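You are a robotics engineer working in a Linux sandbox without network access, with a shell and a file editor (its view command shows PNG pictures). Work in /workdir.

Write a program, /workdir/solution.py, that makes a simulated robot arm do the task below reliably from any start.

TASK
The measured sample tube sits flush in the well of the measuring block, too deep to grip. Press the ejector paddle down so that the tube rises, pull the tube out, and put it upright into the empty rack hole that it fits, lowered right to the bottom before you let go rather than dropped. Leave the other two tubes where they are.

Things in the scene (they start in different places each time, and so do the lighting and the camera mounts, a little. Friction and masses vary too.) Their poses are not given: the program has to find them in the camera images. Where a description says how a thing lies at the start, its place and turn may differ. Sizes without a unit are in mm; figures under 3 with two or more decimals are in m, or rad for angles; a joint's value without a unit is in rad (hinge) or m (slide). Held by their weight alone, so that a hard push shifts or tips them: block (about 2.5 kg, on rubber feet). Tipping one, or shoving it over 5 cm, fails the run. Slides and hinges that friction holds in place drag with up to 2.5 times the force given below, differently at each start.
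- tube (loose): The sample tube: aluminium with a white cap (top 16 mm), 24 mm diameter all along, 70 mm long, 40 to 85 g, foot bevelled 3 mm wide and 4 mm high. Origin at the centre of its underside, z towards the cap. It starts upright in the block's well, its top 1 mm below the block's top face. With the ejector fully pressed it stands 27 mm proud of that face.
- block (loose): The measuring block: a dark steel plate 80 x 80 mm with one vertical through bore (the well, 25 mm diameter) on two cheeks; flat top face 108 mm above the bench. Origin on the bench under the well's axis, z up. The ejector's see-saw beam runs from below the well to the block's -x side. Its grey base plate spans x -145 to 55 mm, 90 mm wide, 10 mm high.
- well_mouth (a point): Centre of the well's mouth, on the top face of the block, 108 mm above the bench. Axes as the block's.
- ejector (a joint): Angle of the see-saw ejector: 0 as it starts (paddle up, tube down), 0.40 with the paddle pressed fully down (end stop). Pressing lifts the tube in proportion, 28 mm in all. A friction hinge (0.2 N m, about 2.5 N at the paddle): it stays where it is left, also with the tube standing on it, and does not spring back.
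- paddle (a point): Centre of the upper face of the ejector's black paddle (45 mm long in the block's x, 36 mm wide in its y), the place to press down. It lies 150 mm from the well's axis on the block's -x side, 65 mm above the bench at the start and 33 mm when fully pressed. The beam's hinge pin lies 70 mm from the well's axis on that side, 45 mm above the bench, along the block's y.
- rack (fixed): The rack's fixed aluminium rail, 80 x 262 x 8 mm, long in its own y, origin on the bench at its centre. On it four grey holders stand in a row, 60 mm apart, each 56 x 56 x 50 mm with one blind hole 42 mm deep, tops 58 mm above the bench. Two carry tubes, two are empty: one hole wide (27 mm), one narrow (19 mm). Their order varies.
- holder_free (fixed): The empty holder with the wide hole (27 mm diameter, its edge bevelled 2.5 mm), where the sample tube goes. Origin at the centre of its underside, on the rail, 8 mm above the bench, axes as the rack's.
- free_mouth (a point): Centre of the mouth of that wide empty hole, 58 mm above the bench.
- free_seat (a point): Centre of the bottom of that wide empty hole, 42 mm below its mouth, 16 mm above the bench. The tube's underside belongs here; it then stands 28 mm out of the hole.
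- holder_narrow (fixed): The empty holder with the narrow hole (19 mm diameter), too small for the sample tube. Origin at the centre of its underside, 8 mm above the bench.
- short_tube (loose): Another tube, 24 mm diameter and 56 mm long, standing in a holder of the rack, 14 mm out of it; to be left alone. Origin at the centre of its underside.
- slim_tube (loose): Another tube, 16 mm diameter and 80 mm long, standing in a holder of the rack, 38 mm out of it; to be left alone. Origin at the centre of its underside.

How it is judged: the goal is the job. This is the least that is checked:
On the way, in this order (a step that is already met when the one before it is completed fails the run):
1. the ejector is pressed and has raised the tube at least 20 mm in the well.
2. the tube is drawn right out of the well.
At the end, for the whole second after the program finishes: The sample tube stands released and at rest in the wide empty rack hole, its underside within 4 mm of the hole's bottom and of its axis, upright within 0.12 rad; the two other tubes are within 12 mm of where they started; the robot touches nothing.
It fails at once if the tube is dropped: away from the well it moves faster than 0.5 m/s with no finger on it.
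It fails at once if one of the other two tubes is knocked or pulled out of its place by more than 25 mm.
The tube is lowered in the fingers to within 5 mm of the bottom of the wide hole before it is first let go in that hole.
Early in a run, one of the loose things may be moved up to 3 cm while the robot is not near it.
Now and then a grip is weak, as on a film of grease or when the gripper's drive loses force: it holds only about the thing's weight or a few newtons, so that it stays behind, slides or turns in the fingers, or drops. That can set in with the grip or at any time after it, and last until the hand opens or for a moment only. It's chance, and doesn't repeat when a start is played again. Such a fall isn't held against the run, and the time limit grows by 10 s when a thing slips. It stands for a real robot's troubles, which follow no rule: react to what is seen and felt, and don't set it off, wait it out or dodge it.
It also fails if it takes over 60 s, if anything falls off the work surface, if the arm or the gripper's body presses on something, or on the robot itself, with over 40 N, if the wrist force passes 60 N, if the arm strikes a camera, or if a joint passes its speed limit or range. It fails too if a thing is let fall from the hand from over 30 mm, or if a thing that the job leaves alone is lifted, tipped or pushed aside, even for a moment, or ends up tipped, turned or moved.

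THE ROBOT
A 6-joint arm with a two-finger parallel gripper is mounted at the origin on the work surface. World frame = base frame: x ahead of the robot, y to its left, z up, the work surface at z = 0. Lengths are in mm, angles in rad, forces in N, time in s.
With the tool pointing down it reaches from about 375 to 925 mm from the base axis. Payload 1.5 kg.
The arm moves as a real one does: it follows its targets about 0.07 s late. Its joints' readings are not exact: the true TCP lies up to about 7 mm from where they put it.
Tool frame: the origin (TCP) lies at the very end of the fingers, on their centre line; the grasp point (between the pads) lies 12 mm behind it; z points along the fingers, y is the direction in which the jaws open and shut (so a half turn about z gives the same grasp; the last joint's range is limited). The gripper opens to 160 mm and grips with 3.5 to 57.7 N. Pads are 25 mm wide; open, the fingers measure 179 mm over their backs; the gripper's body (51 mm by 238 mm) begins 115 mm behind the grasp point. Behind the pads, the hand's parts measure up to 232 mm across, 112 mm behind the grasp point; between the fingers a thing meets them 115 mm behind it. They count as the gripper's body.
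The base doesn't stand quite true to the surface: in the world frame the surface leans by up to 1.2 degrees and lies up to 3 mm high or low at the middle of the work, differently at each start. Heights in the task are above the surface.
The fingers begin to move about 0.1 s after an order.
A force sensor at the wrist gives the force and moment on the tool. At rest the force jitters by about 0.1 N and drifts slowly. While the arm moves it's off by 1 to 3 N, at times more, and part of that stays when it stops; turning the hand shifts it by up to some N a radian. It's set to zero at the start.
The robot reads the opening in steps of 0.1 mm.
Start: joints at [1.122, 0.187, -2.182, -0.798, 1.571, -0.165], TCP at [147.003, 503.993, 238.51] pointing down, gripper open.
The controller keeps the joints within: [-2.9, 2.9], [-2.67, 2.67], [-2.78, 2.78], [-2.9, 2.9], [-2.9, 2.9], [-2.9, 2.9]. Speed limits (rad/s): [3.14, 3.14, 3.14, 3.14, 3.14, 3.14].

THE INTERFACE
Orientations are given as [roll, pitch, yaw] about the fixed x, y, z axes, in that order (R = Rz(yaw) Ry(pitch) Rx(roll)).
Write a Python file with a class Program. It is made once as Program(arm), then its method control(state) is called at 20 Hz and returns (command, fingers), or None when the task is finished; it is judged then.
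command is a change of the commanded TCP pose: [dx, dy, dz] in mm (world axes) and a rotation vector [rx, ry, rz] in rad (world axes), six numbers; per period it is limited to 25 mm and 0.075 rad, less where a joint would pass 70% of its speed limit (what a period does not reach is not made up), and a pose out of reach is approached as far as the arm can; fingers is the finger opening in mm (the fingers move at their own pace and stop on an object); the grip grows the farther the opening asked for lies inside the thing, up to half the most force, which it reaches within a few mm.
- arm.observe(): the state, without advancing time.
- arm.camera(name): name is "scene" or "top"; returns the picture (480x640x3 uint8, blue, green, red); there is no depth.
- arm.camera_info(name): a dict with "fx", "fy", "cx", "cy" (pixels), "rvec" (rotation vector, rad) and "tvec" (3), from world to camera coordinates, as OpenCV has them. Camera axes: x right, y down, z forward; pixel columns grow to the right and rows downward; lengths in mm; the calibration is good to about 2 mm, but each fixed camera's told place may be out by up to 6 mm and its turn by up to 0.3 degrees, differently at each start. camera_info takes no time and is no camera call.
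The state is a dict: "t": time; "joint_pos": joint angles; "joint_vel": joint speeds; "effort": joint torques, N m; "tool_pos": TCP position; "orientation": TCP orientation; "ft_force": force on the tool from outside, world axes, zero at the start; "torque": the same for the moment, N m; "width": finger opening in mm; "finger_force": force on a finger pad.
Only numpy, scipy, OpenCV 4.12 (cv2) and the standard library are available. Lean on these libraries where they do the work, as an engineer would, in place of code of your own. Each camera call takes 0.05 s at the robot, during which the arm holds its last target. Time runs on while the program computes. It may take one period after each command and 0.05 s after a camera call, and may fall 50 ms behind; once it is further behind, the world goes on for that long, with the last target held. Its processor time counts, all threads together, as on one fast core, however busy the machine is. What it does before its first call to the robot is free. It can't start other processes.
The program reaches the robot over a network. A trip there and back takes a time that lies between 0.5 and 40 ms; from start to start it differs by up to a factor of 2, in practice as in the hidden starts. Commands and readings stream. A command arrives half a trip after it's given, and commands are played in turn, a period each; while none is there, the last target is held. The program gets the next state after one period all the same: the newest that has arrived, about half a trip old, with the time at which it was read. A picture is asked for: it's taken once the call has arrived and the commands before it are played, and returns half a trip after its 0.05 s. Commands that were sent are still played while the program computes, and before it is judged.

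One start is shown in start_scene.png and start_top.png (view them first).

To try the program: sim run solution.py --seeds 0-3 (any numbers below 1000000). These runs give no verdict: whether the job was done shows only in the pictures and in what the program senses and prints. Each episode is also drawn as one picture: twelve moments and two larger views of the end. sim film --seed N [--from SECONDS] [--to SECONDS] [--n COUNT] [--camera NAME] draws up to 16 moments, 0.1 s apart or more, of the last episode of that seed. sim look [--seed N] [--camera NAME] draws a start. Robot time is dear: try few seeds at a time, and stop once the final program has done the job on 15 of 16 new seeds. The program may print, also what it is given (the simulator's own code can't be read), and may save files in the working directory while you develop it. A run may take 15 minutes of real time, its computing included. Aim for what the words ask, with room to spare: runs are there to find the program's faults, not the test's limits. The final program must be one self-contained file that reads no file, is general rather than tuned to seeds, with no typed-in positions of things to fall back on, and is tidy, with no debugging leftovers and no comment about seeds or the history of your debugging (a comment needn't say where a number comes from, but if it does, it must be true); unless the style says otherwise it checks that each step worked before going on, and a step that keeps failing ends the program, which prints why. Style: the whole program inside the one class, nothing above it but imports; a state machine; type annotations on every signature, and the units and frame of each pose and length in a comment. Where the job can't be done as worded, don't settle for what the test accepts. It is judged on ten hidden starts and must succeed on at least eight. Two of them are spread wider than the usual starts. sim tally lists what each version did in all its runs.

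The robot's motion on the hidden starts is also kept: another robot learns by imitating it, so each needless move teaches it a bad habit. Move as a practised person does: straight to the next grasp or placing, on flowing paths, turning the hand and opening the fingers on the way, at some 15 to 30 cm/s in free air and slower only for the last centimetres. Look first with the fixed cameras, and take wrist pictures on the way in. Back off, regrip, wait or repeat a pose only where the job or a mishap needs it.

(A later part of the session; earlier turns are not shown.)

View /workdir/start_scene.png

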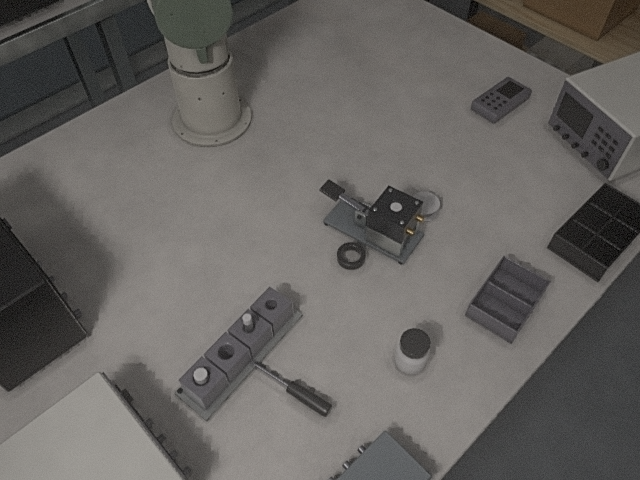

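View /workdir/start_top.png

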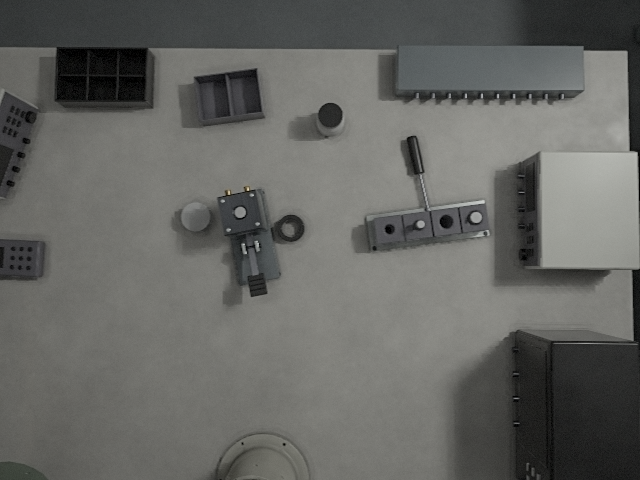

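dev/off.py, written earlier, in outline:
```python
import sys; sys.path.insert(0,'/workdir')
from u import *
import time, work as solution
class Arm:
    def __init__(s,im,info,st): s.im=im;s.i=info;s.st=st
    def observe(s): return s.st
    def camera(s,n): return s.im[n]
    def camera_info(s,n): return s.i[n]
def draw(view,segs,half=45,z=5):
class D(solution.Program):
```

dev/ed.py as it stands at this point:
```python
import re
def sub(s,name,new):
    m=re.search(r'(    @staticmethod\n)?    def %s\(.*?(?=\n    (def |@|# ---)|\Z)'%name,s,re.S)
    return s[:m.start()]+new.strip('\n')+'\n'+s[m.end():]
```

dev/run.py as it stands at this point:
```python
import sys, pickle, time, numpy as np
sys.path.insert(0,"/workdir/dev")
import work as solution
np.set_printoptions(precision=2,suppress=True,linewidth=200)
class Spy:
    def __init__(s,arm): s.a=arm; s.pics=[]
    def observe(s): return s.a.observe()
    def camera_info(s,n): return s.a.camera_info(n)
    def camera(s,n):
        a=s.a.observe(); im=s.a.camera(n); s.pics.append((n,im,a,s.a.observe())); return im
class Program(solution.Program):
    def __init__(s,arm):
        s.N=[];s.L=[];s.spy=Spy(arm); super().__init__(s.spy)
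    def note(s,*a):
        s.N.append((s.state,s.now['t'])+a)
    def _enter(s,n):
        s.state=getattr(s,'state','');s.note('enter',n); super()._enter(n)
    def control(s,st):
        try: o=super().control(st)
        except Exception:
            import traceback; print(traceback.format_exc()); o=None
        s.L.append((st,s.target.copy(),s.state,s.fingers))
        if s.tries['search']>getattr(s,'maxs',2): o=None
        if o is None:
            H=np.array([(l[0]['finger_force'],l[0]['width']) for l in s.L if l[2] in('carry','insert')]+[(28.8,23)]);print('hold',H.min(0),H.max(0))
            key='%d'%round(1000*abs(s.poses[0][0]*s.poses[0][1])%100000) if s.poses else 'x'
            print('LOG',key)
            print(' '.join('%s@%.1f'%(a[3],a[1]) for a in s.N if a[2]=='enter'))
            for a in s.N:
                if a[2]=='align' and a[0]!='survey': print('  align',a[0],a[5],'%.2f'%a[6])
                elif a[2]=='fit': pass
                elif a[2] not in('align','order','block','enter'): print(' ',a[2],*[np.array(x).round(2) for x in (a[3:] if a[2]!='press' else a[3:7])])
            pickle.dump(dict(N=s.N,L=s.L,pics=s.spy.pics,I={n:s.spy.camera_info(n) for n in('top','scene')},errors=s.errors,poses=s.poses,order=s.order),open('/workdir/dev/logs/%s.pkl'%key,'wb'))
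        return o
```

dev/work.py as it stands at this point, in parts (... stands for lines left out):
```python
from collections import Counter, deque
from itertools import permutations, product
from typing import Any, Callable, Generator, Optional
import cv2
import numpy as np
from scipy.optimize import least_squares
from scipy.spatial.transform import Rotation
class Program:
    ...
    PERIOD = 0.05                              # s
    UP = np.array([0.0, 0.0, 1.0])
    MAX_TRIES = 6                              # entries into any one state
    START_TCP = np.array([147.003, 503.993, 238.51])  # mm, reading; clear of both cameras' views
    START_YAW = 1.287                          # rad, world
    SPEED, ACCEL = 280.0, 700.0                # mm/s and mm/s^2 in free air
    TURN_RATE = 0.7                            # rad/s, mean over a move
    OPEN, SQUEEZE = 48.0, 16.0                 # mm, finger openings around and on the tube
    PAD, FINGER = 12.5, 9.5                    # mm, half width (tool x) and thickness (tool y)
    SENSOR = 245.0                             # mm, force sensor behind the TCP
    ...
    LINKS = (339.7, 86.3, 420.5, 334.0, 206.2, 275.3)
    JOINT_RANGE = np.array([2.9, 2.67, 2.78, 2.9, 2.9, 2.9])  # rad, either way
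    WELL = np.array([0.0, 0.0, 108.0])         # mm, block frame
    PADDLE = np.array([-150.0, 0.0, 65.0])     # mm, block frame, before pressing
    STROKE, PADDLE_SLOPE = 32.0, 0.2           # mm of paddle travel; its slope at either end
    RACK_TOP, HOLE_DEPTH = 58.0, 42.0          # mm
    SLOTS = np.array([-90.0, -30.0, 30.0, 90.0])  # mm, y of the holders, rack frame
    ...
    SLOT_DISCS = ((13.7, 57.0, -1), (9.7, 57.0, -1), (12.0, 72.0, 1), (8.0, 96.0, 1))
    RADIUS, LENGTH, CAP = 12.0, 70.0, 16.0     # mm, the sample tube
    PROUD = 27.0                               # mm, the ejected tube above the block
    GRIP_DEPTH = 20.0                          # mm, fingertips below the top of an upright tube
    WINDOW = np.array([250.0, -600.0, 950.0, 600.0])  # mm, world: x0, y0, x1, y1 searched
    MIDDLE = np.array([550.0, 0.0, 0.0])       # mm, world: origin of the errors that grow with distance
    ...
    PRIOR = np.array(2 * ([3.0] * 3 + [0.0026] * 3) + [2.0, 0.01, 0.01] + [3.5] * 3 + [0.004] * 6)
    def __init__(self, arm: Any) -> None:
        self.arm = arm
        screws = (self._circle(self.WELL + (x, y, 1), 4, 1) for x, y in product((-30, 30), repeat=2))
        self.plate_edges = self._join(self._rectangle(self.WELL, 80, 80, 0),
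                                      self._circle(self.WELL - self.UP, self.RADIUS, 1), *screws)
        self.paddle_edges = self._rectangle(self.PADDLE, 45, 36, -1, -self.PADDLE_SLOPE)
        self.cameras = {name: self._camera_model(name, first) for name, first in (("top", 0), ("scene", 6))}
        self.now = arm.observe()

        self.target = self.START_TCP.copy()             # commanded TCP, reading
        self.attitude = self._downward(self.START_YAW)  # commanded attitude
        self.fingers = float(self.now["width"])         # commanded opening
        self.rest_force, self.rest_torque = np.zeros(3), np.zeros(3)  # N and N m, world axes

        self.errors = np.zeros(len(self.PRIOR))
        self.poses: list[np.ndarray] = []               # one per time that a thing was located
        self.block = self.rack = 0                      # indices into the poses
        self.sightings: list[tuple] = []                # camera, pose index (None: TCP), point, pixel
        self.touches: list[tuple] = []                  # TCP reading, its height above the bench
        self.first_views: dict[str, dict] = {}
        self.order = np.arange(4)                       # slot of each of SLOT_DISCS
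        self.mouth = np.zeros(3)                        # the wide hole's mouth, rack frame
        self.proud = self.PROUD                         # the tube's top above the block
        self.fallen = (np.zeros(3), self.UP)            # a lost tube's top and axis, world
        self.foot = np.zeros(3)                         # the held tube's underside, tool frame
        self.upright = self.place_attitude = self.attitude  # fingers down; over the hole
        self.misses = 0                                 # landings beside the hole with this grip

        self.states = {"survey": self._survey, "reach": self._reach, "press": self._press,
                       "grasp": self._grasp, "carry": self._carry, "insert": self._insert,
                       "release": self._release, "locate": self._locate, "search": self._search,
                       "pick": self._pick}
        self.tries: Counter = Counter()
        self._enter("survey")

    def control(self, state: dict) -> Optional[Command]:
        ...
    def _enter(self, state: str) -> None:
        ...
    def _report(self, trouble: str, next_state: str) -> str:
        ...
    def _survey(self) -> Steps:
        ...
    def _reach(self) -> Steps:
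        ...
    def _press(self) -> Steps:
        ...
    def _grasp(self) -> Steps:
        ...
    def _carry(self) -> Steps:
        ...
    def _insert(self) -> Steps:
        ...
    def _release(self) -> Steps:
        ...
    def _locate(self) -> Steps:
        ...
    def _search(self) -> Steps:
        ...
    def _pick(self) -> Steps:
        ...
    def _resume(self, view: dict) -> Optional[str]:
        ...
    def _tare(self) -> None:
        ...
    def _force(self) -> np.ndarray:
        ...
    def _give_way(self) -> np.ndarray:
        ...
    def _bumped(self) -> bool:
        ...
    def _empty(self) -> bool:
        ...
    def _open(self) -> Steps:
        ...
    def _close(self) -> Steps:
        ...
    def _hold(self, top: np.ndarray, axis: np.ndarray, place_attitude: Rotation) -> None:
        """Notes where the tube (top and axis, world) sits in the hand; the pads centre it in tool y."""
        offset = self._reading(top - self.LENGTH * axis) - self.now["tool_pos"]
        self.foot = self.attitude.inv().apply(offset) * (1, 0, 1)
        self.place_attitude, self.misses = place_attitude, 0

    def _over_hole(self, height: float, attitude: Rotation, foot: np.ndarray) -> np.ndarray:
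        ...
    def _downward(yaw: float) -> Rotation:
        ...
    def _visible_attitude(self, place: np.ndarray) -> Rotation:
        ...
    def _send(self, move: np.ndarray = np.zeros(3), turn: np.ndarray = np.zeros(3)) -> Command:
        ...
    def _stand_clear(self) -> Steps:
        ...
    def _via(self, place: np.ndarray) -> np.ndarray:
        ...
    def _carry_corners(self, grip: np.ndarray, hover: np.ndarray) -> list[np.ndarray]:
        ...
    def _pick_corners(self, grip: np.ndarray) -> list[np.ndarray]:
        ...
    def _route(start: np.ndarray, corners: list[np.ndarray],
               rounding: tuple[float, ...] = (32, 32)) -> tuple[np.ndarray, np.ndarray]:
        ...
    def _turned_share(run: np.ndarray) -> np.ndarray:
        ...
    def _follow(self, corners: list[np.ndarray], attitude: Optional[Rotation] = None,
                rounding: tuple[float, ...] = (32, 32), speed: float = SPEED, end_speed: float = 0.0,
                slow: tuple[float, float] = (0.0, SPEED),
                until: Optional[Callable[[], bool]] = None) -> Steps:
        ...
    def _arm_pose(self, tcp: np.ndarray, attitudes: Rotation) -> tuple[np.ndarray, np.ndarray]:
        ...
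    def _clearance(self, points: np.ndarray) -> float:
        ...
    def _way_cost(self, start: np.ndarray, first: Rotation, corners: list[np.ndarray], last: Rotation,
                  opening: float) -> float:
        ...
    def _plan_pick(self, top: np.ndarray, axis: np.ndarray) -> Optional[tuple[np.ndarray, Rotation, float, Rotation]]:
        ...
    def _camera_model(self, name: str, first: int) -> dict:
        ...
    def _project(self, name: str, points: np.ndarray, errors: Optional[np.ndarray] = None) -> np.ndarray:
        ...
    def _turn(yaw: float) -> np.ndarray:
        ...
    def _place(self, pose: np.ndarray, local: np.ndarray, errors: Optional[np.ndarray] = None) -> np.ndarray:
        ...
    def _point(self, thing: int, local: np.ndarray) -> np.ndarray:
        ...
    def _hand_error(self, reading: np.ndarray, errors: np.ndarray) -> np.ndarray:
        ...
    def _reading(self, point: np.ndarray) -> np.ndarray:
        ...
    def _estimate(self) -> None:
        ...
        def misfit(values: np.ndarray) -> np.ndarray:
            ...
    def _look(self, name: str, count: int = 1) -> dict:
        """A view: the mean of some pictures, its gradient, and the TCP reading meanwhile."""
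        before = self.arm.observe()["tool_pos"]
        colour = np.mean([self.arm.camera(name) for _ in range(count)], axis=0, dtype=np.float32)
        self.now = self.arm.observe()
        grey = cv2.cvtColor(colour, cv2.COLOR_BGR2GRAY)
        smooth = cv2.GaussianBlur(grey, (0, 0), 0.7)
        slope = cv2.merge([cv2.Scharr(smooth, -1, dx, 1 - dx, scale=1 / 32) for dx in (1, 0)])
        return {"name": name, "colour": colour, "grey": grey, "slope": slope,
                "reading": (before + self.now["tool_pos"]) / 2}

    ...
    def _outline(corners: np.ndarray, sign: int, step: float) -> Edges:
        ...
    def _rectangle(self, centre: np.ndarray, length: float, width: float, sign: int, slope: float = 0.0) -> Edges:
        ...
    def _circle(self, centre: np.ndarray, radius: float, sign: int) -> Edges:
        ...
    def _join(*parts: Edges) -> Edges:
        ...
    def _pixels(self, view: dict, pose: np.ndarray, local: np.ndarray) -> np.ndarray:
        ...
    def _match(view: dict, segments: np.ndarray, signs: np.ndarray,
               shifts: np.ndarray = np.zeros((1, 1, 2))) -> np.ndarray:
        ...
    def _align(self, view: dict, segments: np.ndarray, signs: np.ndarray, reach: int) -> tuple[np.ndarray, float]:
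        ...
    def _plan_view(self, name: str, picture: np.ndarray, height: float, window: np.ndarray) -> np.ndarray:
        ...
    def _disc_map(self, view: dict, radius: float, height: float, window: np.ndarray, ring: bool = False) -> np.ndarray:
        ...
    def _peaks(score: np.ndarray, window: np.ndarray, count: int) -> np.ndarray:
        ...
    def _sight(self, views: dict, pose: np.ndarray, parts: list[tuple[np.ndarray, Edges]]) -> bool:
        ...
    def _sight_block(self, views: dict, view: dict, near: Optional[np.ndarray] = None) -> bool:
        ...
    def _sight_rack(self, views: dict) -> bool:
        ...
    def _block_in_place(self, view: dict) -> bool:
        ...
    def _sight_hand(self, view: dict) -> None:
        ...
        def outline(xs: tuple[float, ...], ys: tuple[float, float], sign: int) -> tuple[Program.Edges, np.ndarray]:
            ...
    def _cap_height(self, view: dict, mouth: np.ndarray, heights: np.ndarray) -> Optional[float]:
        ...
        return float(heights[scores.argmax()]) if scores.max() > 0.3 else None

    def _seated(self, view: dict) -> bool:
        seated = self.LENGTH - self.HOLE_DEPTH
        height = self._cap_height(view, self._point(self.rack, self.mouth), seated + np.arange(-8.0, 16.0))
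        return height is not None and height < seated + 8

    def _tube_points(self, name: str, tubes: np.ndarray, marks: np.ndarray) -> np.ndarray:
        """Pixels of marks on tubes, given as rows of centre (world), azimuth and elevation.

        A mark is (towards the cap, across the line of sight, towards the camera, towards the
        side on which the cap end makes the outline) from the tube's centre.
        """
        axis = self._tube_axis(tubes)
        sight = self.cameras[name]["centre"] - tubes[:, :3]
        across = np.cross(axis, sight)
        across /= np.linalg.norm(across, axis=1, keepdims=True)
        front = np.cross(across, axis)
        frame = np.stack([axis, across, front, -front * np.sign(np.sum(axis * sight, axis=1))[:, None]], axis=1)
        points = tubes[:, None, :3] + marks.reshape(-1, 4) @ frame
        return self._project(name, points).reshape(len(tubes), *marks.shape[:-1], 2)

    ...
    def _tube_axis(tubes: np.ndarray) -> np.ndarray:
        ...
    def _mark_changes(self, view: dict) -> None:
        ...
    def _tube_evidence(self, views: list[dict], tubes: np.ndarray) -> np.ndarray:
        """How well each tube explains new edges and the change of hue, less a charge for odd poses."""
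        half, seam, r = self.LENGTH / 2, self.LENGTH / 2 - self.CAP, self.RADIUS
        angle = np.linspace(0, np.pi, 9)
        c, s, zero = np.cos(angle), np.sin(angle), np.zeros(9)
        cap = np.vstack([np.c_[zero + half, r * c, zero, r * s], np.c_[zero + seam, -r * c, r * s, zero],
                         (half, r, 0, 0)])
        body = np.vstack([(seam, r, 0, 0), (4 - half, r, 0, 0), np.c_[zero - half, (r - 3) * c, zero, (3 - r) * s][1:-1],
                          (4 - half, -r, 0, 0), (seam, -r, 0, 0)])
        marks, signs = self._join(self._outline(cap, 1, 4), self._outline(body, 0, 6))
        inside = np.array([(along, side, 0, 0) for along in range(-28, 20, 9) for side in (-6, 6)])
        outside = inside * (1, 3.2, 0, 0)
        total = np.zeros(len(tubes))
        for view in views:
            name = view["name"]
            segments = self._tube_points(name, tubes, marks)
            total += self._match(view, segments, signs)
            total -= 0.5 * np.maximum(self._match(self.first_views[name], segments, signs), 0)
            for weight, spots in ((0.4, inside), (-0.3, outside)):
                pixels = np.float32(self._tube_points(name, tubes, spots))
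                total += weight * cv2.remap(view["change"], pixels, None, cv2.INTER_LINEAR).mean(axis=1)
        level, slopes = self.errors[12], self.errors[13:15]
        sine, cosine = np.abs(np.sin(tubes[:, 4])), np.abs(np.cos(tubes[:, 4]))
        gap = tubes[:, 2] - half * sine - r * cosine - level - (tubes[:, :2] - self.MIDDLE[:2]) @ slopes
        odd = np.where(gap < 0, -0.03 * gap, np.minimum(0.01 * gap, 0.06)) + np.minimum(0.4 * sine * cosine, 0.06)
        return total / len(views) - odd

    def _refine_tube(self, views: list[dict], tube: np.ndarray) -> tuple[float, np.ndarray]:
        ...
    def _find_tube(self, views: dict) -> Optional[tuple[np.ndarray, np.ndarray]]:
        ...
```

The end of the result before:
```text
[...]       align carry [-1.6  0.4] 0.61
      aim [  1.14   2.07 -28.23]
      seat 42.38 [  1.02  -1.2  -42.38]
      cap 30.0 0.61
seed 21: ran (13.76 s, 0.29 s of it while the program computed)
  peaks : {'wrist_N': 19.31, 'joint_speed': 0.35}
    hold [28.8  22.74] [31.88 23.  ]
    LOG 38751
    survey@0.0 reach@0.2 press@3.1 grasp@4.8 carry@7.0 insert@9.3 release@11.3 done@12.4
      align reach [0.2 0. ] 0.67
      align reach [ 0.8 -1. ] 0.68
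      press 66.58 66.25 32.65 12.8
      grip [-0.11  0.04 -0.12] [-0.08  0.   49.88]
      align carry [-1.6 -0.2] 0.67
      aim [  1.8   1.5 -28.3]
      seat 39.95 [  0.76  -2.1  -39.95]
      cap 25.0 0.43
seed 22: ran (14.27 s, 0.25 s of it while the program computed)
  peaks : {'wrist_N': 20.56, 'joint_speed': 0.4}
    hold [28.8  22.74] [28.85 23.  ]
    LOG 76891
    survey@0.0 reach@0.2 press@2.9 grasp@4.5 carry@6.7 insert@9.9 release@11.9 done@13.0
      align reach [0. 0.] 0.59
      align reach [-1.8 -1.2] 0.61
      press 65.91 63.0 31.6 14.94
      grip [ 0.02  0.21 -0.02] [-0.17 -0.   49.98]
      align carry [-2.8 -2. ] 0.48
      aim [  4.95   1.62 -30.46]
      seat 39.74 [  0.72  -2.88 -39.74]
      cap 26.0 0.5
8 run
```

```bash
cd /workdir; sim film --seed 17 --from 6.5 --to 12 --n 16; sim film --seed 17 --from 9.9 --to 11.97 --n 4; sim tally | tail -4
```

```text
picture: /workdir/pics/part_2_17.png
picture: /workdir/pics/part_3_17.png
version 4, dev/drop.py: 3 runs, on seeds 10-12; peak wrist force 19 N, highest fall 115 mm, largest shift of a thing to be left alone 7 mm
version 5, dev/drop.py: 4 runs, on seeds 11-14; peak wrist force 20 N, highest fall 106 mm, largest shift of a thing to be left alone 122 mm
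version 6, dev/run.py: 8 runs, on seeds 15-22; peak wrist force 63 N, highest fall 0 mm, largest shift of a thing to be left alone 0 mm
The program as it stands hasn't run.
```

View /workdir/pics/part_2_17.png

View /workdir/pics/part_3_17.png

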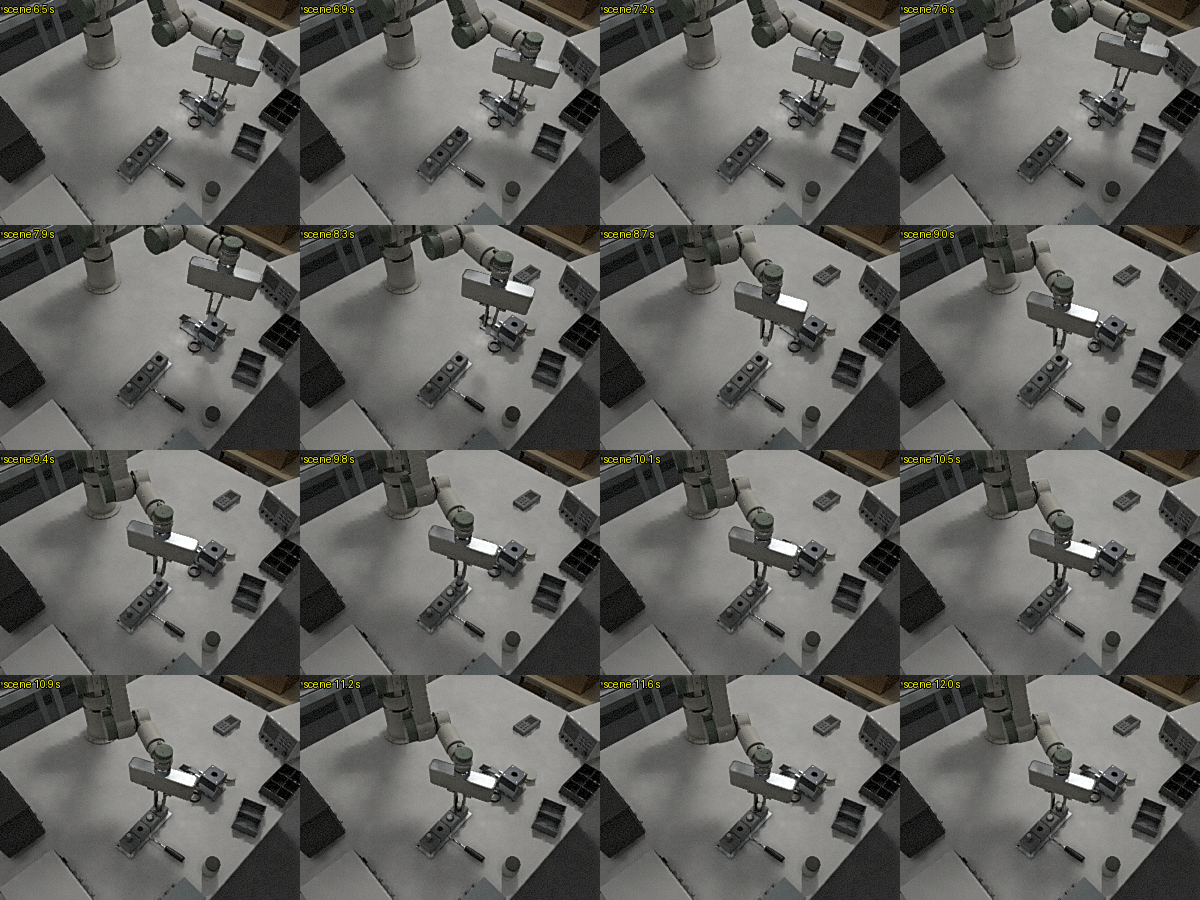

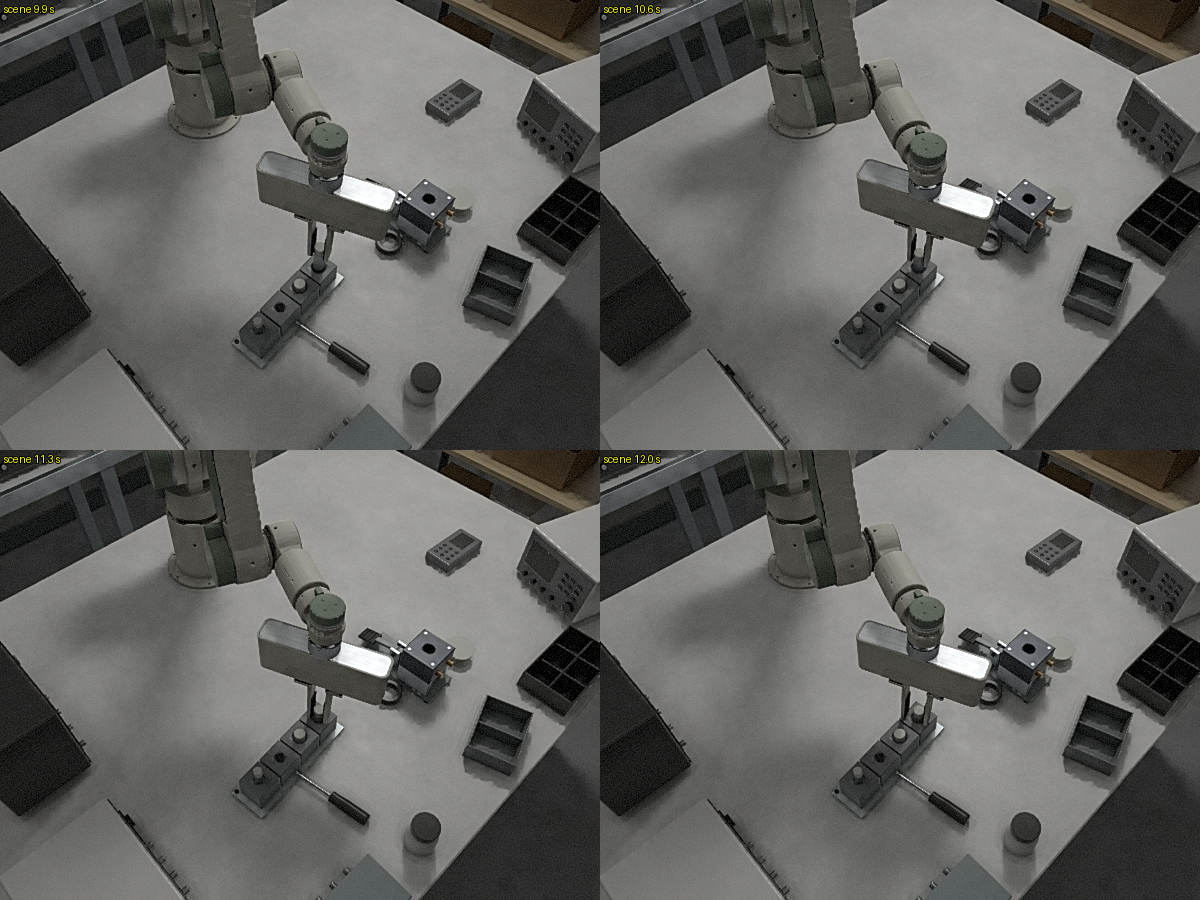

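```bash
cd /workdir/dev; python3 - <<'E'
s=open('run.py').read()
s=s.replace("        if s.tries['search']","""        if not hasattr(s,'F'): s.F=open('/workdir/dev/logs/%d.txt'%round(1000*abs(s.poses[0][0]*s.poses[0][1])%100000),'w',buffering=1)
        s.F.write('%.2f %s %.1f %.1f %.1f | %.1f %.1f %.1f | %.1f %.1f %.1f | %.2f %.2f %.2f | %.1f %.1f\\n'%(st['t'],s.state,*s.target,*(st['tool_pos']-s.target),*st['ft_force'],*st['torque'],st['width'],st['finger_force']))
        if s.tries['search']""").replace("key='%d'%round(1000*abs(s.poses[0][0]*s.poses[0][1])%100000) if s.poses else 'x'","key=s.F.name.split('/')[-1][:-4]")
open('run.py','w').write(s)
E
cd ..; sim run dev/run.py --seeds 17 | grep -v drawn; grep -E "insert|release" $(ls -t dev/logs/*.txt | head -1) | tail -50 | head -38
```

```text
seed 17: ran (13.82 s, 0.2 s of it while the program computed)
  peaks (forces smoothed over 0.04 s; joint_speed as a share of its limit): {'wrist_N': 14.82, 'joint_speed': 0.38}
  printed:
    hold [28.8  22.88] [28.85 23.  ]
    LOG 53729
    survey@0.0 reach@0.2 press@3.2 grasp@4.8 carry@7.0 insert@9.3 release@11.4 done@12.5
      align reach [ 0.2 -0.2] 0.69
      align reach [-1.2 -0.8] 0.72
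      press 68.41 71.97 38.66 10.14
      grip [0.06 0.04 0.01] [-0.01 -0.   50.01]
      align carry [-2.  -0.4] 0.71
      aim [  2.51   2.39 -28.4 ]
      seat 42.67 [  0.67  -0.19 -42.67]
      cap 27.0 0.58
1 run
9.97 insert 588.5 -147.6 106.2 | 0.6 -0.2 3.1 | -0.3 -0.5 0.0 | -0.03 -0.05 0.00 | 22.9 28.8
10.03 insert 588.5 -147.6 105.1 | 0.5 -0.1 3.1 | -1.2 0.0 0.5 | -0.00 -0.04 -0.00 | 22.9 28.9
10.07 insert 588.5 -147.6 104.0 | 0.3 -0.0 3.0 | -0.3 0.0 -0.5 | 0.01 -0.02 -0.00 | 22.9 28.8
10.12 insert 588.5 -147.6 102.9 | 0.2 -0.0 2.8 | -0.7 0.0 -0.4 | -0.01 -0.02 -0.00 | 22.9 28.8
10.18 insert 588.5 -147.6 101.8 | 0.1 0.0 2.7 | -0.7 -0.5 -0.6 | -0.00 -0.03 -0.00 | 22.9 28.8
10.22 insert 588.5 -147.6 100.7 | 0.1 0.0 2.6 | -0.5 0.1 -0.2 | -0.04 -0.04 0.00 | 22.9 28.9
10.28 insert 588.5 -147.6 98.7 | 0.2 -0.2 3.6 | -0.2 -0.4 -0.3 | -0.11 -0.05 -0.00 | 22.9 28.8
10.32 insert 588.5 -147.6 96.7 | 0.2 -0.2 4.5 | -0.7 -0.4 -0.2 | -0.12 -0.02 0.01 | 22.9 28.8
10.38 insert 588.5 -147.6 94.7 | 0.5 -0.2 5.2 | -0.6 -1.4 0.9 | -0.09 -0.04 -0.01 | 22.9 28.9
10.43 insert 588.5 -147.6 92.7 | 0.6 -0.2 5.2 | -0.9 -0.7 -0.0 | -0.09 -0.05 -0.00 | 22.9 28.9
10.47 insert 588.5 -147.6 90.7 | 0.2 -0.2 4.7 | -0.3 -0.8 -0.9 | -0.14 -0.04 -0.01 | 22.9 28.9
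10.53 insert 588.5 -147.6 88.7 | -0.1 -0.1 4.4 | -0.4 -1.0 -0.2 | -0.18 -0.04 -0.02 | 22.9 28.8
10.57 insert 588.5 -147.6 86.7 | -0.0 -0.1 4.4 | 0.5 -1.2 -0.1 | -0.17 -0.03 -0.01 | 22.9 28.8
10.62 insert 588.5 -147.6 84.7 | -0.0 -0.1 4.3 | -0.2 -0.4 -0.4 | -0.19 -0.04 -0.01 | 22.9 28.8
10.68 insert 588.5 -147.6 82.7 | 0.0 -0.1 4.4 | -0.6 -0.8 -0.3 | -0.18 -0.05 -0.01 | 22.9 28.8
10.72 insert 588.5 -147.7 80.7 | 0.1 -0.1 4.4 | -0.2 -0.6 0.1 | -0.18 -0.03 0.00 | 22.9 28.9
10.78 insert 588.5 -147.7 78.7 | 0.1 -0.0 4.5 | -0.0 -0.4 -0.0 | -0.17 -0.04 -0.01 | 22.9 28.9
10.82 insert 588.5 -147.7 76.7 | 0.1 -0.0 4.5 | -0.6 -0.4 -0.1 | -0.16 -0.04 -0.01 | 22.9 28.8
10.88 insert 588.5 -147.7 74.7 | 0.1 -0.0 4.5 | -0.5 -0.6 -0.3 | -0.15 -0.04 -0.01 | 22.9 28.9
10.93 insert 588.5 -147.7 72.7 | 0.1 -0.0 4.5 | -0.6 -0.8 0.3 | -0.16 -0.04 -0.00 | 22.9 28.8
10.97 insert 588.5 -147.7 70.7 | 0.1 0.0 4.5 | -0.3 -0.2 -0.0 | -0.15 -0.04 -0.00 | 22.9 28.8
11.03 insert 588.5 -147.7 69.6 | 0.1 0.0 3.6 | 0.2 -0.1 -0.3 | -0.15 -0.04 -0.00 | 22.9 28.9
11.07 insert 588.5 -147.7 68.5 | 0.0 0.1 2.6 | 0.3 -0.3 0.3 | -0.15 -0.06 0.00 | 22.9 28.8
11.12 insert 588.5 -147.7 67.4 | -0.3 0.1 1.9 | 0.3 -0.7 -1.1 | -0.20 -0.05 -0.01 | 22.9 28.8
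11.18 insert 588.5 -147.7 66.3 | -0.3 0.1 2.0 | -0.3 -0.7 -0.6 | -0.17 -0.03 0.00 | 22.9 28.9
11.22 insert 588.5 -147.7 65.2 | 0.0 0.1 2.4 | -0.4 -0.8 -0.3 | -0.13 -0.03 0.00 | 22.9 28.8
11.28 insert 588.5 -147.7 64.1 | 0.2 0.1 2.5 | -0.4 -0.4 -0.4 | -0.08 -0.04 -0.00 | 22.9 28.9
11.32 insert 588.5 -147.7 63.0 | 0.2 0.1 2.6 | 0.2 -0.8 -0.1 | -0.07 -0.03 -0.01 | 22.9 28.8
11.38 insert 588.5 -147.7 65.1 | 0.7 -0.2 0.0 | -2.5 -0.7 5.6 | 0.05 0.48 -0.01 | 22.9 28.9
11.43 release 588.5 -147.7 65.1 | 1.5 -0.6 -0.1 | -3.8 -0.2 13.4 | 0.25 1.07 -0.01 | 22.9 28.9
11.47 release 588.5 -147.7 65.1 | 1.2 -0.2 -0.0 | -0.7 -0.4 3.6 | 0.05 0.04 -0.01 | 22.9 28.9
11.53 release 588.5 -147.7 65.1 | 0.8 -0.0 0.1 | -0.2 -0.4 0.4 | -0.11 -0.08 -0.01 | 22.9 28.9
11.57 release 588.5 -147.7 65.1 | 0.4 0.2 -0.2 | -0.7 -0.3 0.4 | 0.01 -0.02 -0.00 | 27.3 0.0
11.62 release 588.5 -147.7 65.4 | -0.0 0.3 -0.9 | -0.6 -0.7 -0.3 | 0.01 -0.02 -0.02 | 34.7 0.0
11.68 release 588.5 -147.7 66.3 | -0.1 0.4 -1.8 | -0.7 -0.5 -0.0 | 0.02 -0.02 -0.01 | 38.1 0.0
11.72 release 588.5 -147.7 68.2 | -0.2 0.4 -3.5 | -0.3 -0.6 -0.1 | -0.00 -0.03 -0.01 | 39.3 0.0
11.78 release 588.5 -147.7 71.5 | -0.5 0.5 -6.4 | -0.3 -0.5 -0.2 | -0.01 -0.01 -0.01 | 39.7 0.0
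11.82 release 588.5 -147.7 76.2 | -0.8 0.6 -10.0 | 0.1 -0.5 -1.0 | 0.00 -0.02 -0.01 | 39.9 0.0
```

```bash
cd /workdir/dev; cat > tb.py <<'E'
from off import *
from scipy.spatial.transform import Rotation as Ro
T=[];O=[]
for f in sorted(glob.glob('logs/*.pkl')):
    d=pickle.load(open(f,'rb'))
    if not any(a[2]=='seat' for a in d['N']) or any(a[2]=='pick' for a in d['N']): continue
    arm=Arm({n:im for n,im,a,b in d['pics'][:4]},d['I'],d['L'][0][0]);D.N=[];p=D(arm);p.control(arm.st)
    at=lambda n:[l[0] for l in d['L'] if abs(l[0]['t']-[a[1] for a in d['N'] if a[2]==n][-1])<1e-6][0]
    for st in('reach','carry'):
        a=[a for a in d['N'] if a[2]=='align' and a[0]==st]
        pic=[x for x in d['pics'] if abs(x[3]['t']-a[-1][1])<1e-6][0]
        arm.im['scene']=pic[1];arm.st=pic[3];v=p._look('scene');v['reading']=(pic[2]['tool_pos']+pic[3]['tool_pos'])/2
        p._sight_hand(v)
        if st=='reach': p.touches.append((at('press')['tool_pos'],35.7))
        p._estimate()
        if st=='reach':
            g=at('grip');R=Ro.from_euler('xyz',g['orientation']);foot=R.inv().apply(p._reading(p._point(0,np.array([0,0,65.])))-g['tool_pos']);gy=foot[1];foot[1]=0
    R=Ro.from_euler('xyz',pic[3]['orientation']);w=v['reading']+p._hand_error(v['reading'],p.errors)+R.apply(foot)
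    r=12;an=np.linspace(0,np.pi,13);c,s,z=np.cos(an),np.sin(an),0*an
    marks,sg=p._outline(np.vstack([(5,r,0,0),(-31,r,0,0),np.c_[z-31,r*c,z,-r*s][1:-1],(-31,-r,0,0),(5,-r,0,0)]),0,2)
    seg=p._tube_points('scene',np.r_[w+[0,0,35],0,np.pi/2][None],marks)[0]
    sh,sc=p._align(v,seg,sg,3)
    st=at('seat');e=st['tool_pos']-p._over_hole(-42,Ro.from_euler('xyz',st['orientation']),foot)
    u=p.cameras['scene']['centre']-w;u=u[:2]/np.linalg.norm(u[:2])
    O.append(np.r_[sh,sc,gy,e[:2]@u,e[:2]@[-u[1],u[0]],e[2],st['torque'][:2]]);print(f,O[-1]);T.append(draw(v,[seg],24,6))
print(np.mean(O,0),np.std(O,0))
while len(T)%6:T.append(T[0]*0)
cv2.imwrite('a.png',np.vstack([np.hstack(T[i:i+6]) for i in range(0,len(T),6)]))
E
python3 tb.py
```

View /workdir/dev/a.png

```text
logs/13443.pkl [ 0.2  -1.8   0.42  1.13  0.52 -0.69 -1.17 -0.04  0.88]
logs/35034.pkl [ 0.8  -1.2   0.35  0.76  2.22 -0.43 -0.76 -0.04  0.65]
logs/38497.pkl [ 1.4  -2.2   0.42  0.64  2.17 -2.58  1.32  0.03  0.34]
logs/38751.pkl [ 0.6  -1.2   0.39 -0.32  2.25 -0.5   1.97 -0.5   0.69]
logs/42066.pkl [ 1.   -1.2   0.38  1.03  0.53 -1.24 -1.98  0.18  1.27]
logs/45613.pkl [ 1.   -1.6   0.53  0.21  0.72 -0.3  -3.12  0.14  0.34]
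logs/47077.pkl [ 0.6  -1.8   0.39  0.01  1.61 -0.45 -0.21  0.09  0.77]
logs/49927.pkl [ 0.8  -1.    0.51  0.48  0.9  -1.1  -1.26  0.61  1.52]
logs/51533.pkl [-0.2  -0.8   0.37  0.21 -0.79 -0.92 -3.65  1.7   1.46]
logs/53729.pkl [ 0.4  -1.    0.42  0.62  0.69  0.02 -1.07  0.05  0.48]
logs/62254.pkl [ 0.6  -0.8   0.35  0.43  1.41 -0.55 -0.82  0.21  0.67]
logs/75586.pkl [ 2.4  -2.    0.46  0.09  5.38 -1.51  3.29 -0.09  0.68]
logs/75649.pkl [ 1.4  -2.    0.42  0.44  1.48 -1.21  0.34 -0.    0.55]
logs/76891.pkl [ 1.6  -1.6   0.38 -0.73  2.23 -2.28  2.45  0.06  0.65]
logs/81117.pkl [ 1.6  -2.2   0.35  0.06  2.37 -3.1   0.98  0.24  0.44]
logs/86896.pkl [ 1.6  -2.4   0.41 -0.49  2.64 -2.61  2.42  0.03  0.25]
logs/89981.pkl [ 2.   -2.4   0.29  0.33  4.26 -2.23  3.52  0.29  0.71]
logs/96530.pkl [ 1.6  -1.6   0.4  -0.24  1.71 -1.54  3.22 -0.24  0.32]
[ 1.08 -1.6   0.4   0.26  1.79 -1.29  0.3   0.15  0.7 ] [0.65 0.52 0.06 0.49 1.37 0.9  2.14 0.44 0.36]
```

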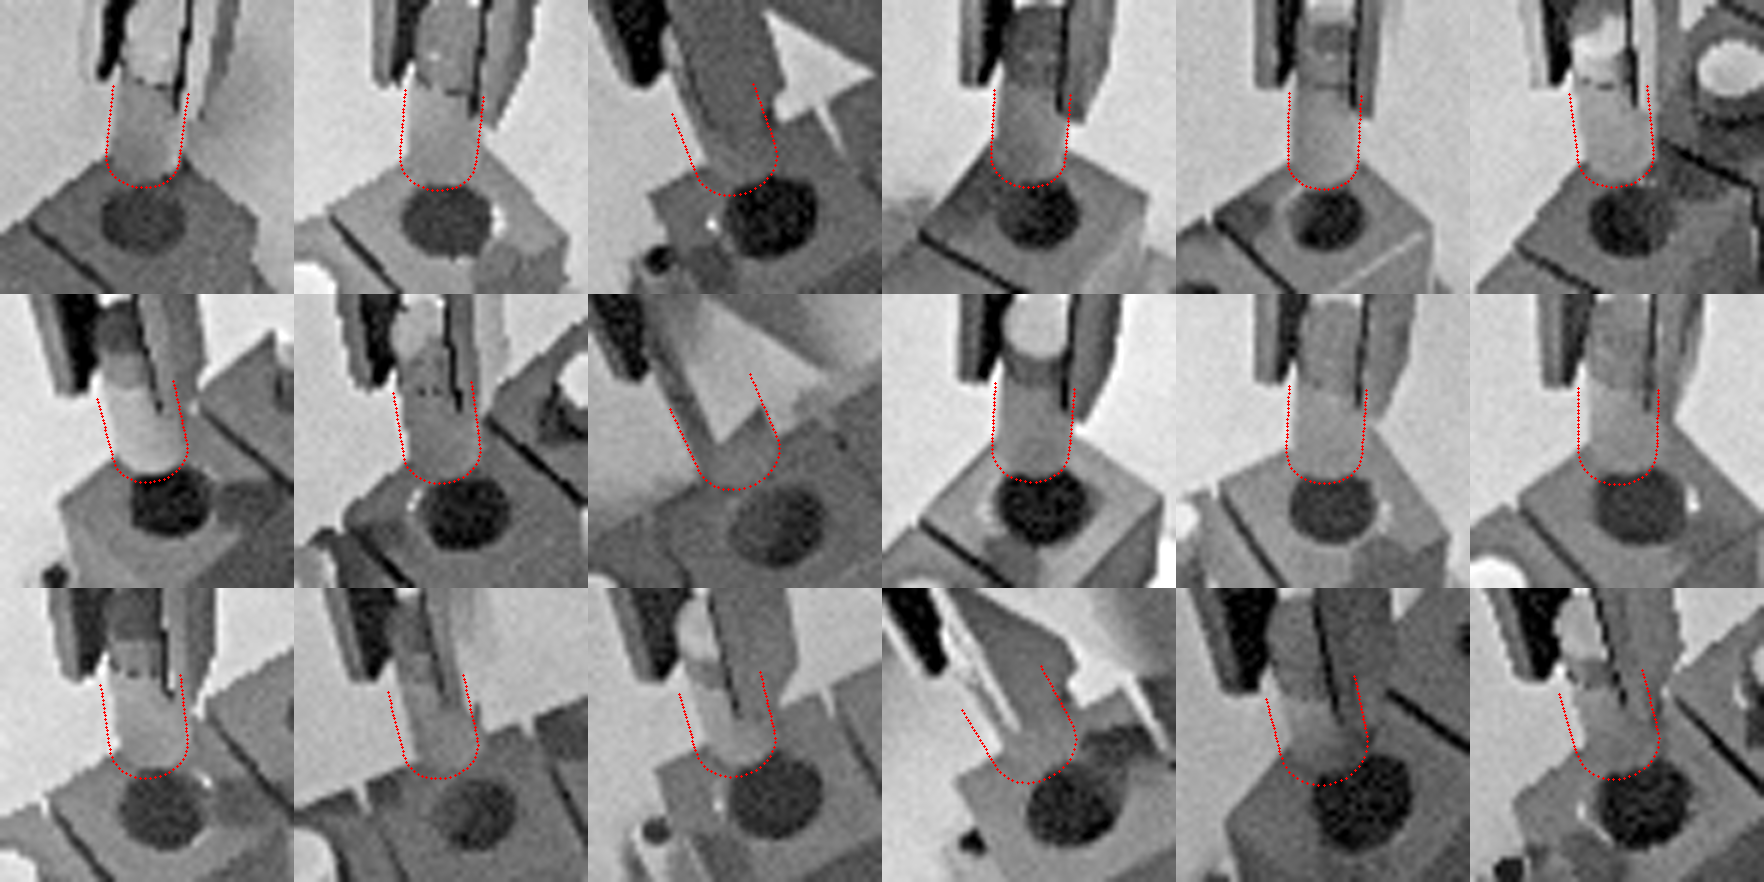

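```bash
cd /workdir/dev; python3 - <<'E'
from ed import sub
s=open('work.py').read()
s=sub(s,'_sight_hand','''
    def _finger_outline(self, view: dict, xs: tuple[float, ...], ys: tuple[float, float],
                        sign: int) -> tuple[Edges, np.ndarray]:
        """Outline (pixels, open at the top) and hull of the last 50 mm of a finger or pad; xs, ys: tool frame."""
        end = -1.0 if sign else 0.0  # the pads stop short of the tips
        box = np.array(list(product(xs, ys, (end, -50))))
        pixels = np.float32(self._project(view["name"], self._tip(view) + view["attitude"].apply(box)))
        hull = cv2.convexHull(pixels, clockwise=True, returnPoints=False).ravel()
        sides = [self._outline(pixels[[a, b]], sign, 0.5 if box[a, 2] == box[b, 2] else 1.0)
                 for a, b in zip(hull, np.roll(hull, -1)) if end in box[[a, b], 2]]
        return self._join(*sides), pixels[hull]

    def _tip(self, view: dict) -> np.ndarray:
        """The TCP, world, when the view was taken."""
        return view["reading"] + self._hand_error(view["reading"], self.errors)

    def _sight_hand(self, view: dict) -> None:
        """Measures where the fingers really are, and blanks the edges behind the nearer one."""
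        sight = view["attitude"].inv().apply(self.cameras[view["name"]]["centre"] - self._tip(view))  # tool frame
        if abs(sight[0]) < -0.22 * sight[2]:  # the gripper's body hides the fingers
            return
        width, gap = (-self.PAD, self.PAD), self.now["width"] / 2
        face, rubber, back = np.sign(sight[1]) * (gap + np.array([0, 2.2, self.FINGER]))  # nearer finger, tool y
        if gap < 2:
            both, cover = self._finger_outline(view, width, (-back, back), 0)
            pads, _ = self._finger_outline(view, (np.sign(sight[0]) * self.PAD,), (-rubber, rubber), -1)
            edges = self._join(both, pads)
        else:
            near, cover = self._finger_outline(view, width, (face, back), 0)
            segments, signs = self._join(self._finger_outline(view, width, (-back, -face), 0)[0],
                                         self._finger_outline(view, width, (-rubber, -face), -1)[0])
            seen = np.array([cv2.pointPolygonTest(cover, point.tolist(), False) < 0 for point in segments.mean(axis=1)])
            edges = self._join(near, (segments[seen], signs[seen]))
        shift, score = self._align(view, *edges, 7)
        if score > 0.3:
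            pixel = self._project(view["name"], self._tip(view)) + shift
            self.sightings.append((view["name"], None, view["reading"], pixel))
            cv2.fillConvexPoly(view["slope"], np.int32(np.round(cover + shift)), (0, 0))

    def _sight_held_tube(self, views: list[dict]) -> None:
        """Measures how the tube has shifted, slid or swung between the pads."""
        attitude = views[0]["attitude"]
        shift, slide, swing = np.array(list(product(range(-8, 9), range(-6, 21, 2), np.arange(-4, 5) * 0.06))).T
        across = np.cross((0, 1, 0), self.axis)  # tool frame
        axes = np.outer(np.cos(swing), self.axis) + np.outer(np.sin(swing), across)
        lever = self.LENGTH - self.GRIP_DEPTH / 2  # from the underside to where the pads hold it
        feet = self.foot + lever * self.axis + np.outer(shift, across) - (lever + slide)[:, None] * axes
        x, y, z = attitude.apply(axes).T
        tubes = np.c_[self._tip(views[0]) + attitude.apply(feet + self.LENGTH / 2 * axes),
                      np.arctan2(y, x), np.arctan2(z, np.hypot(x, y))]
        marks, signs = self.tube_edges
        scores = np.mean([self._match(view, self._tube_points(view["name"], tubes, marks), 0 * signs)
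                          for view in views], axis=0)
        unlikely = (0.01 * (shift / 4) ** 2 + np.minimum(0.01 * (slide / 2) ** 2, 0.05)
                    + np.minimum(0.01 * (swing / 0.04) ** 2, 0.05))
        best = np.argmax(scores - unlikely)
        self.note("held", np.array([shift[best], slide[best], swing[best]]), scores[best], scores[unlikely.argmin()])
        self.seen = [self._tube_points(view["name"], tubes[best][None], marks)[0] for view in views]
        if scores[best] > 0.15:
            self.foot, self.axis = feet[best], axes[best]
''')
s=s.replace('''"reading": (before + self.now["tool_pos"]) / 2}''','''"reading": (before + self.now["tool_pos"]) / 2,
                "attitude": Rotation.from_euler("xyz", self.now["orientation"])}''')
i=s.index("        half, seam, r = self.LENGTH / 2");j=s.index("        inside = np.array([(along")
s=s[:i]+"        marks, signs = self.tube_edges\n"+s[j:]
s=s.replace("gap = tubes[:, 2] - half * sine - r * cosine - level - (tubes[:, :2] - self.MIDDLE[:2]) @ slopes","lowest = tubes[:, 2] - self.LENGTH / 2 * sine - self.RADIUS * cosine\n        gap = lowest - level - (tubes[:, :2] - self.MIDDLE[:2]) @ slopes")
s=s.replace('''    def _tube_points(''','''    def _tube_outline(self) -> Edges:
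        """The tube's cap and bevelled body, as marks for _tube_points."""
        half, seam, r = self.LENGTH / 2, self.LENGTH / 2 - self.CAP, self.RADIUS
        angle = np.linspace(0, np.pi, 13)
        c, s, zero = r * np.cos(angle), r * np.sin(angle), 0 * angle
        cap = np.vstack([np.c_[zero + half, c, zero, s], np.c_[zero + seam, -c, s, zero], (half, r, 0, 0)])
        body = np.vstack([(seam, r, 0, 0), np.c_[zero + 4 - half, c, zero, -s], (seam, -r, 0, 0)])
        return self._join(self._outline(cap, 1, 4), self._outline(body, 0, 4))

    def _tube_points(''')
s=s.replace("        self.cameras = {","        self.tube_edges = self._tube_outline()\n        self.cameras = {")
s=s.replace("self.foot = np.zeros(3)                         # the held tube's underside, tool frame","self.foot, self.axis = np.zeros(3), -self.UP    # the held tube's underside and axis, tool frame")
s=s.replace("        self.place_attitude, self.misses","        self.axis = self.attitude.inv().apply(axis) * (1, 0, 1)\n        self.place_attitude, self.misses")
open('work.py','w').write(s)
t=open('tb.py').read()
i=t.index("    R=Ro.from_euler('xyz',pic[3]");j=t.index("    st=at('seat')")
t=t[:i]+"    p.foot=foot;p._sight_held_tube([v]);foot=p.foot;w=v['reading'];seg=p.seen[0];sh=np.r_[p.N[-1][1],p.N[-1][3]];sc=p.N[-1][2]\n"+t[j:]
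open('tb.py','w').write(t.replace("24,6","28,5"))
E
python3 tb.py
```

View /workdir/dev/a.png

```text
logs/13443.pkl [-4.    0.    0.    0.26  0.32  1.13 -3.32  0.48 -1.17 -0.04  0.88]
logs/35034.pkl [ 0.    0.    0.    0.27  0.27  0.76  2.22 -0.42 -0.76 -0.04  0.65]
logs/38497.pkl [-5.    0.    0.    0.07  0.29  0.64 -0.62  1.59  1.33  0.03  0.34]
logs/38751.pkl [ 0.    0.    0.    0.27  0.27 -0.32  2.25 -0.5   1.97 -0.5   0.69]
logs/42066.pkl [-1.    0.    0.    0.25  0.25  1.03 -0.42 -0.95 -1.98  0.18  1.27]
logs/45613.pkl [-4.    0.    0.    0.29  0.34  0.21 -2.99  1.22 -3.12  0.14  0.34]
logs/47077.pkl [-5.    2.    0.    0.22  0.28  0.01 -2.8   1.94 -2.23  0.09  0.77]
logs/49927.pkl [-3.    2.    0.    0.26  0.3   0.48 -1.8   0.21 -3.26  0.61  1.52]
logs/51533.pkl [ 0.    0.    0.    0.26  0.26  0.21 -0.79 -0.92 -3.65  1.7   1.46]
logs/53729.pkl [-2.    0.    0.    0.29  0.3   0.62 -1.22  0.61 -1.07  0.05  0.48]
logs/62254.pkl [-1.    0.    0.    0.21  0.22  0.43  0.45 -0.25 -0.82  0.21  0.67]
logs/75586.pkl [-3.    0.    0.    0.18  0.22  0.09  2.51 -0.6   3.28 -0.09  0.68]
logs/75649.pkl [-4.    2.    0.    0.19  0.27  0.44 -2.18  0.43 -1.66 -0.    0.55]
logs/76891.pkl [-5.    0.    0.    0.11  0.21 -0.73 -1.88  0.6   2.44  0.06  0.65]
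logs/81117.pkl [-5.    0.    0.    0.14  0.25  0.06 -1.46  0.11  0.99  0.24  0.44]
logs/86896.pkl [-4.   -2.    0.    0.06  0.28 -0.49  0.84  0.98  4.43  0.03  0.25]
logs/89981.pkl [-4.    8.    0.06  0.13  0.24  0.33 -2.55  2.09 -4.38  0.29  0.71]
logs/96530.pkl [-5.    6.    0.    0.13  0.31 -0.24 -2.3   1.48 -2.77 -0.24  0.32]
[-3.06  1.    0.    0.2   0.27  0.26 -0.89  0.45 -0.69  0.15  0.7 ] [1.84 2.33 0.01 0.07 0.04 0.49 1.81 0.93 2.48 0.44 0.36]
```

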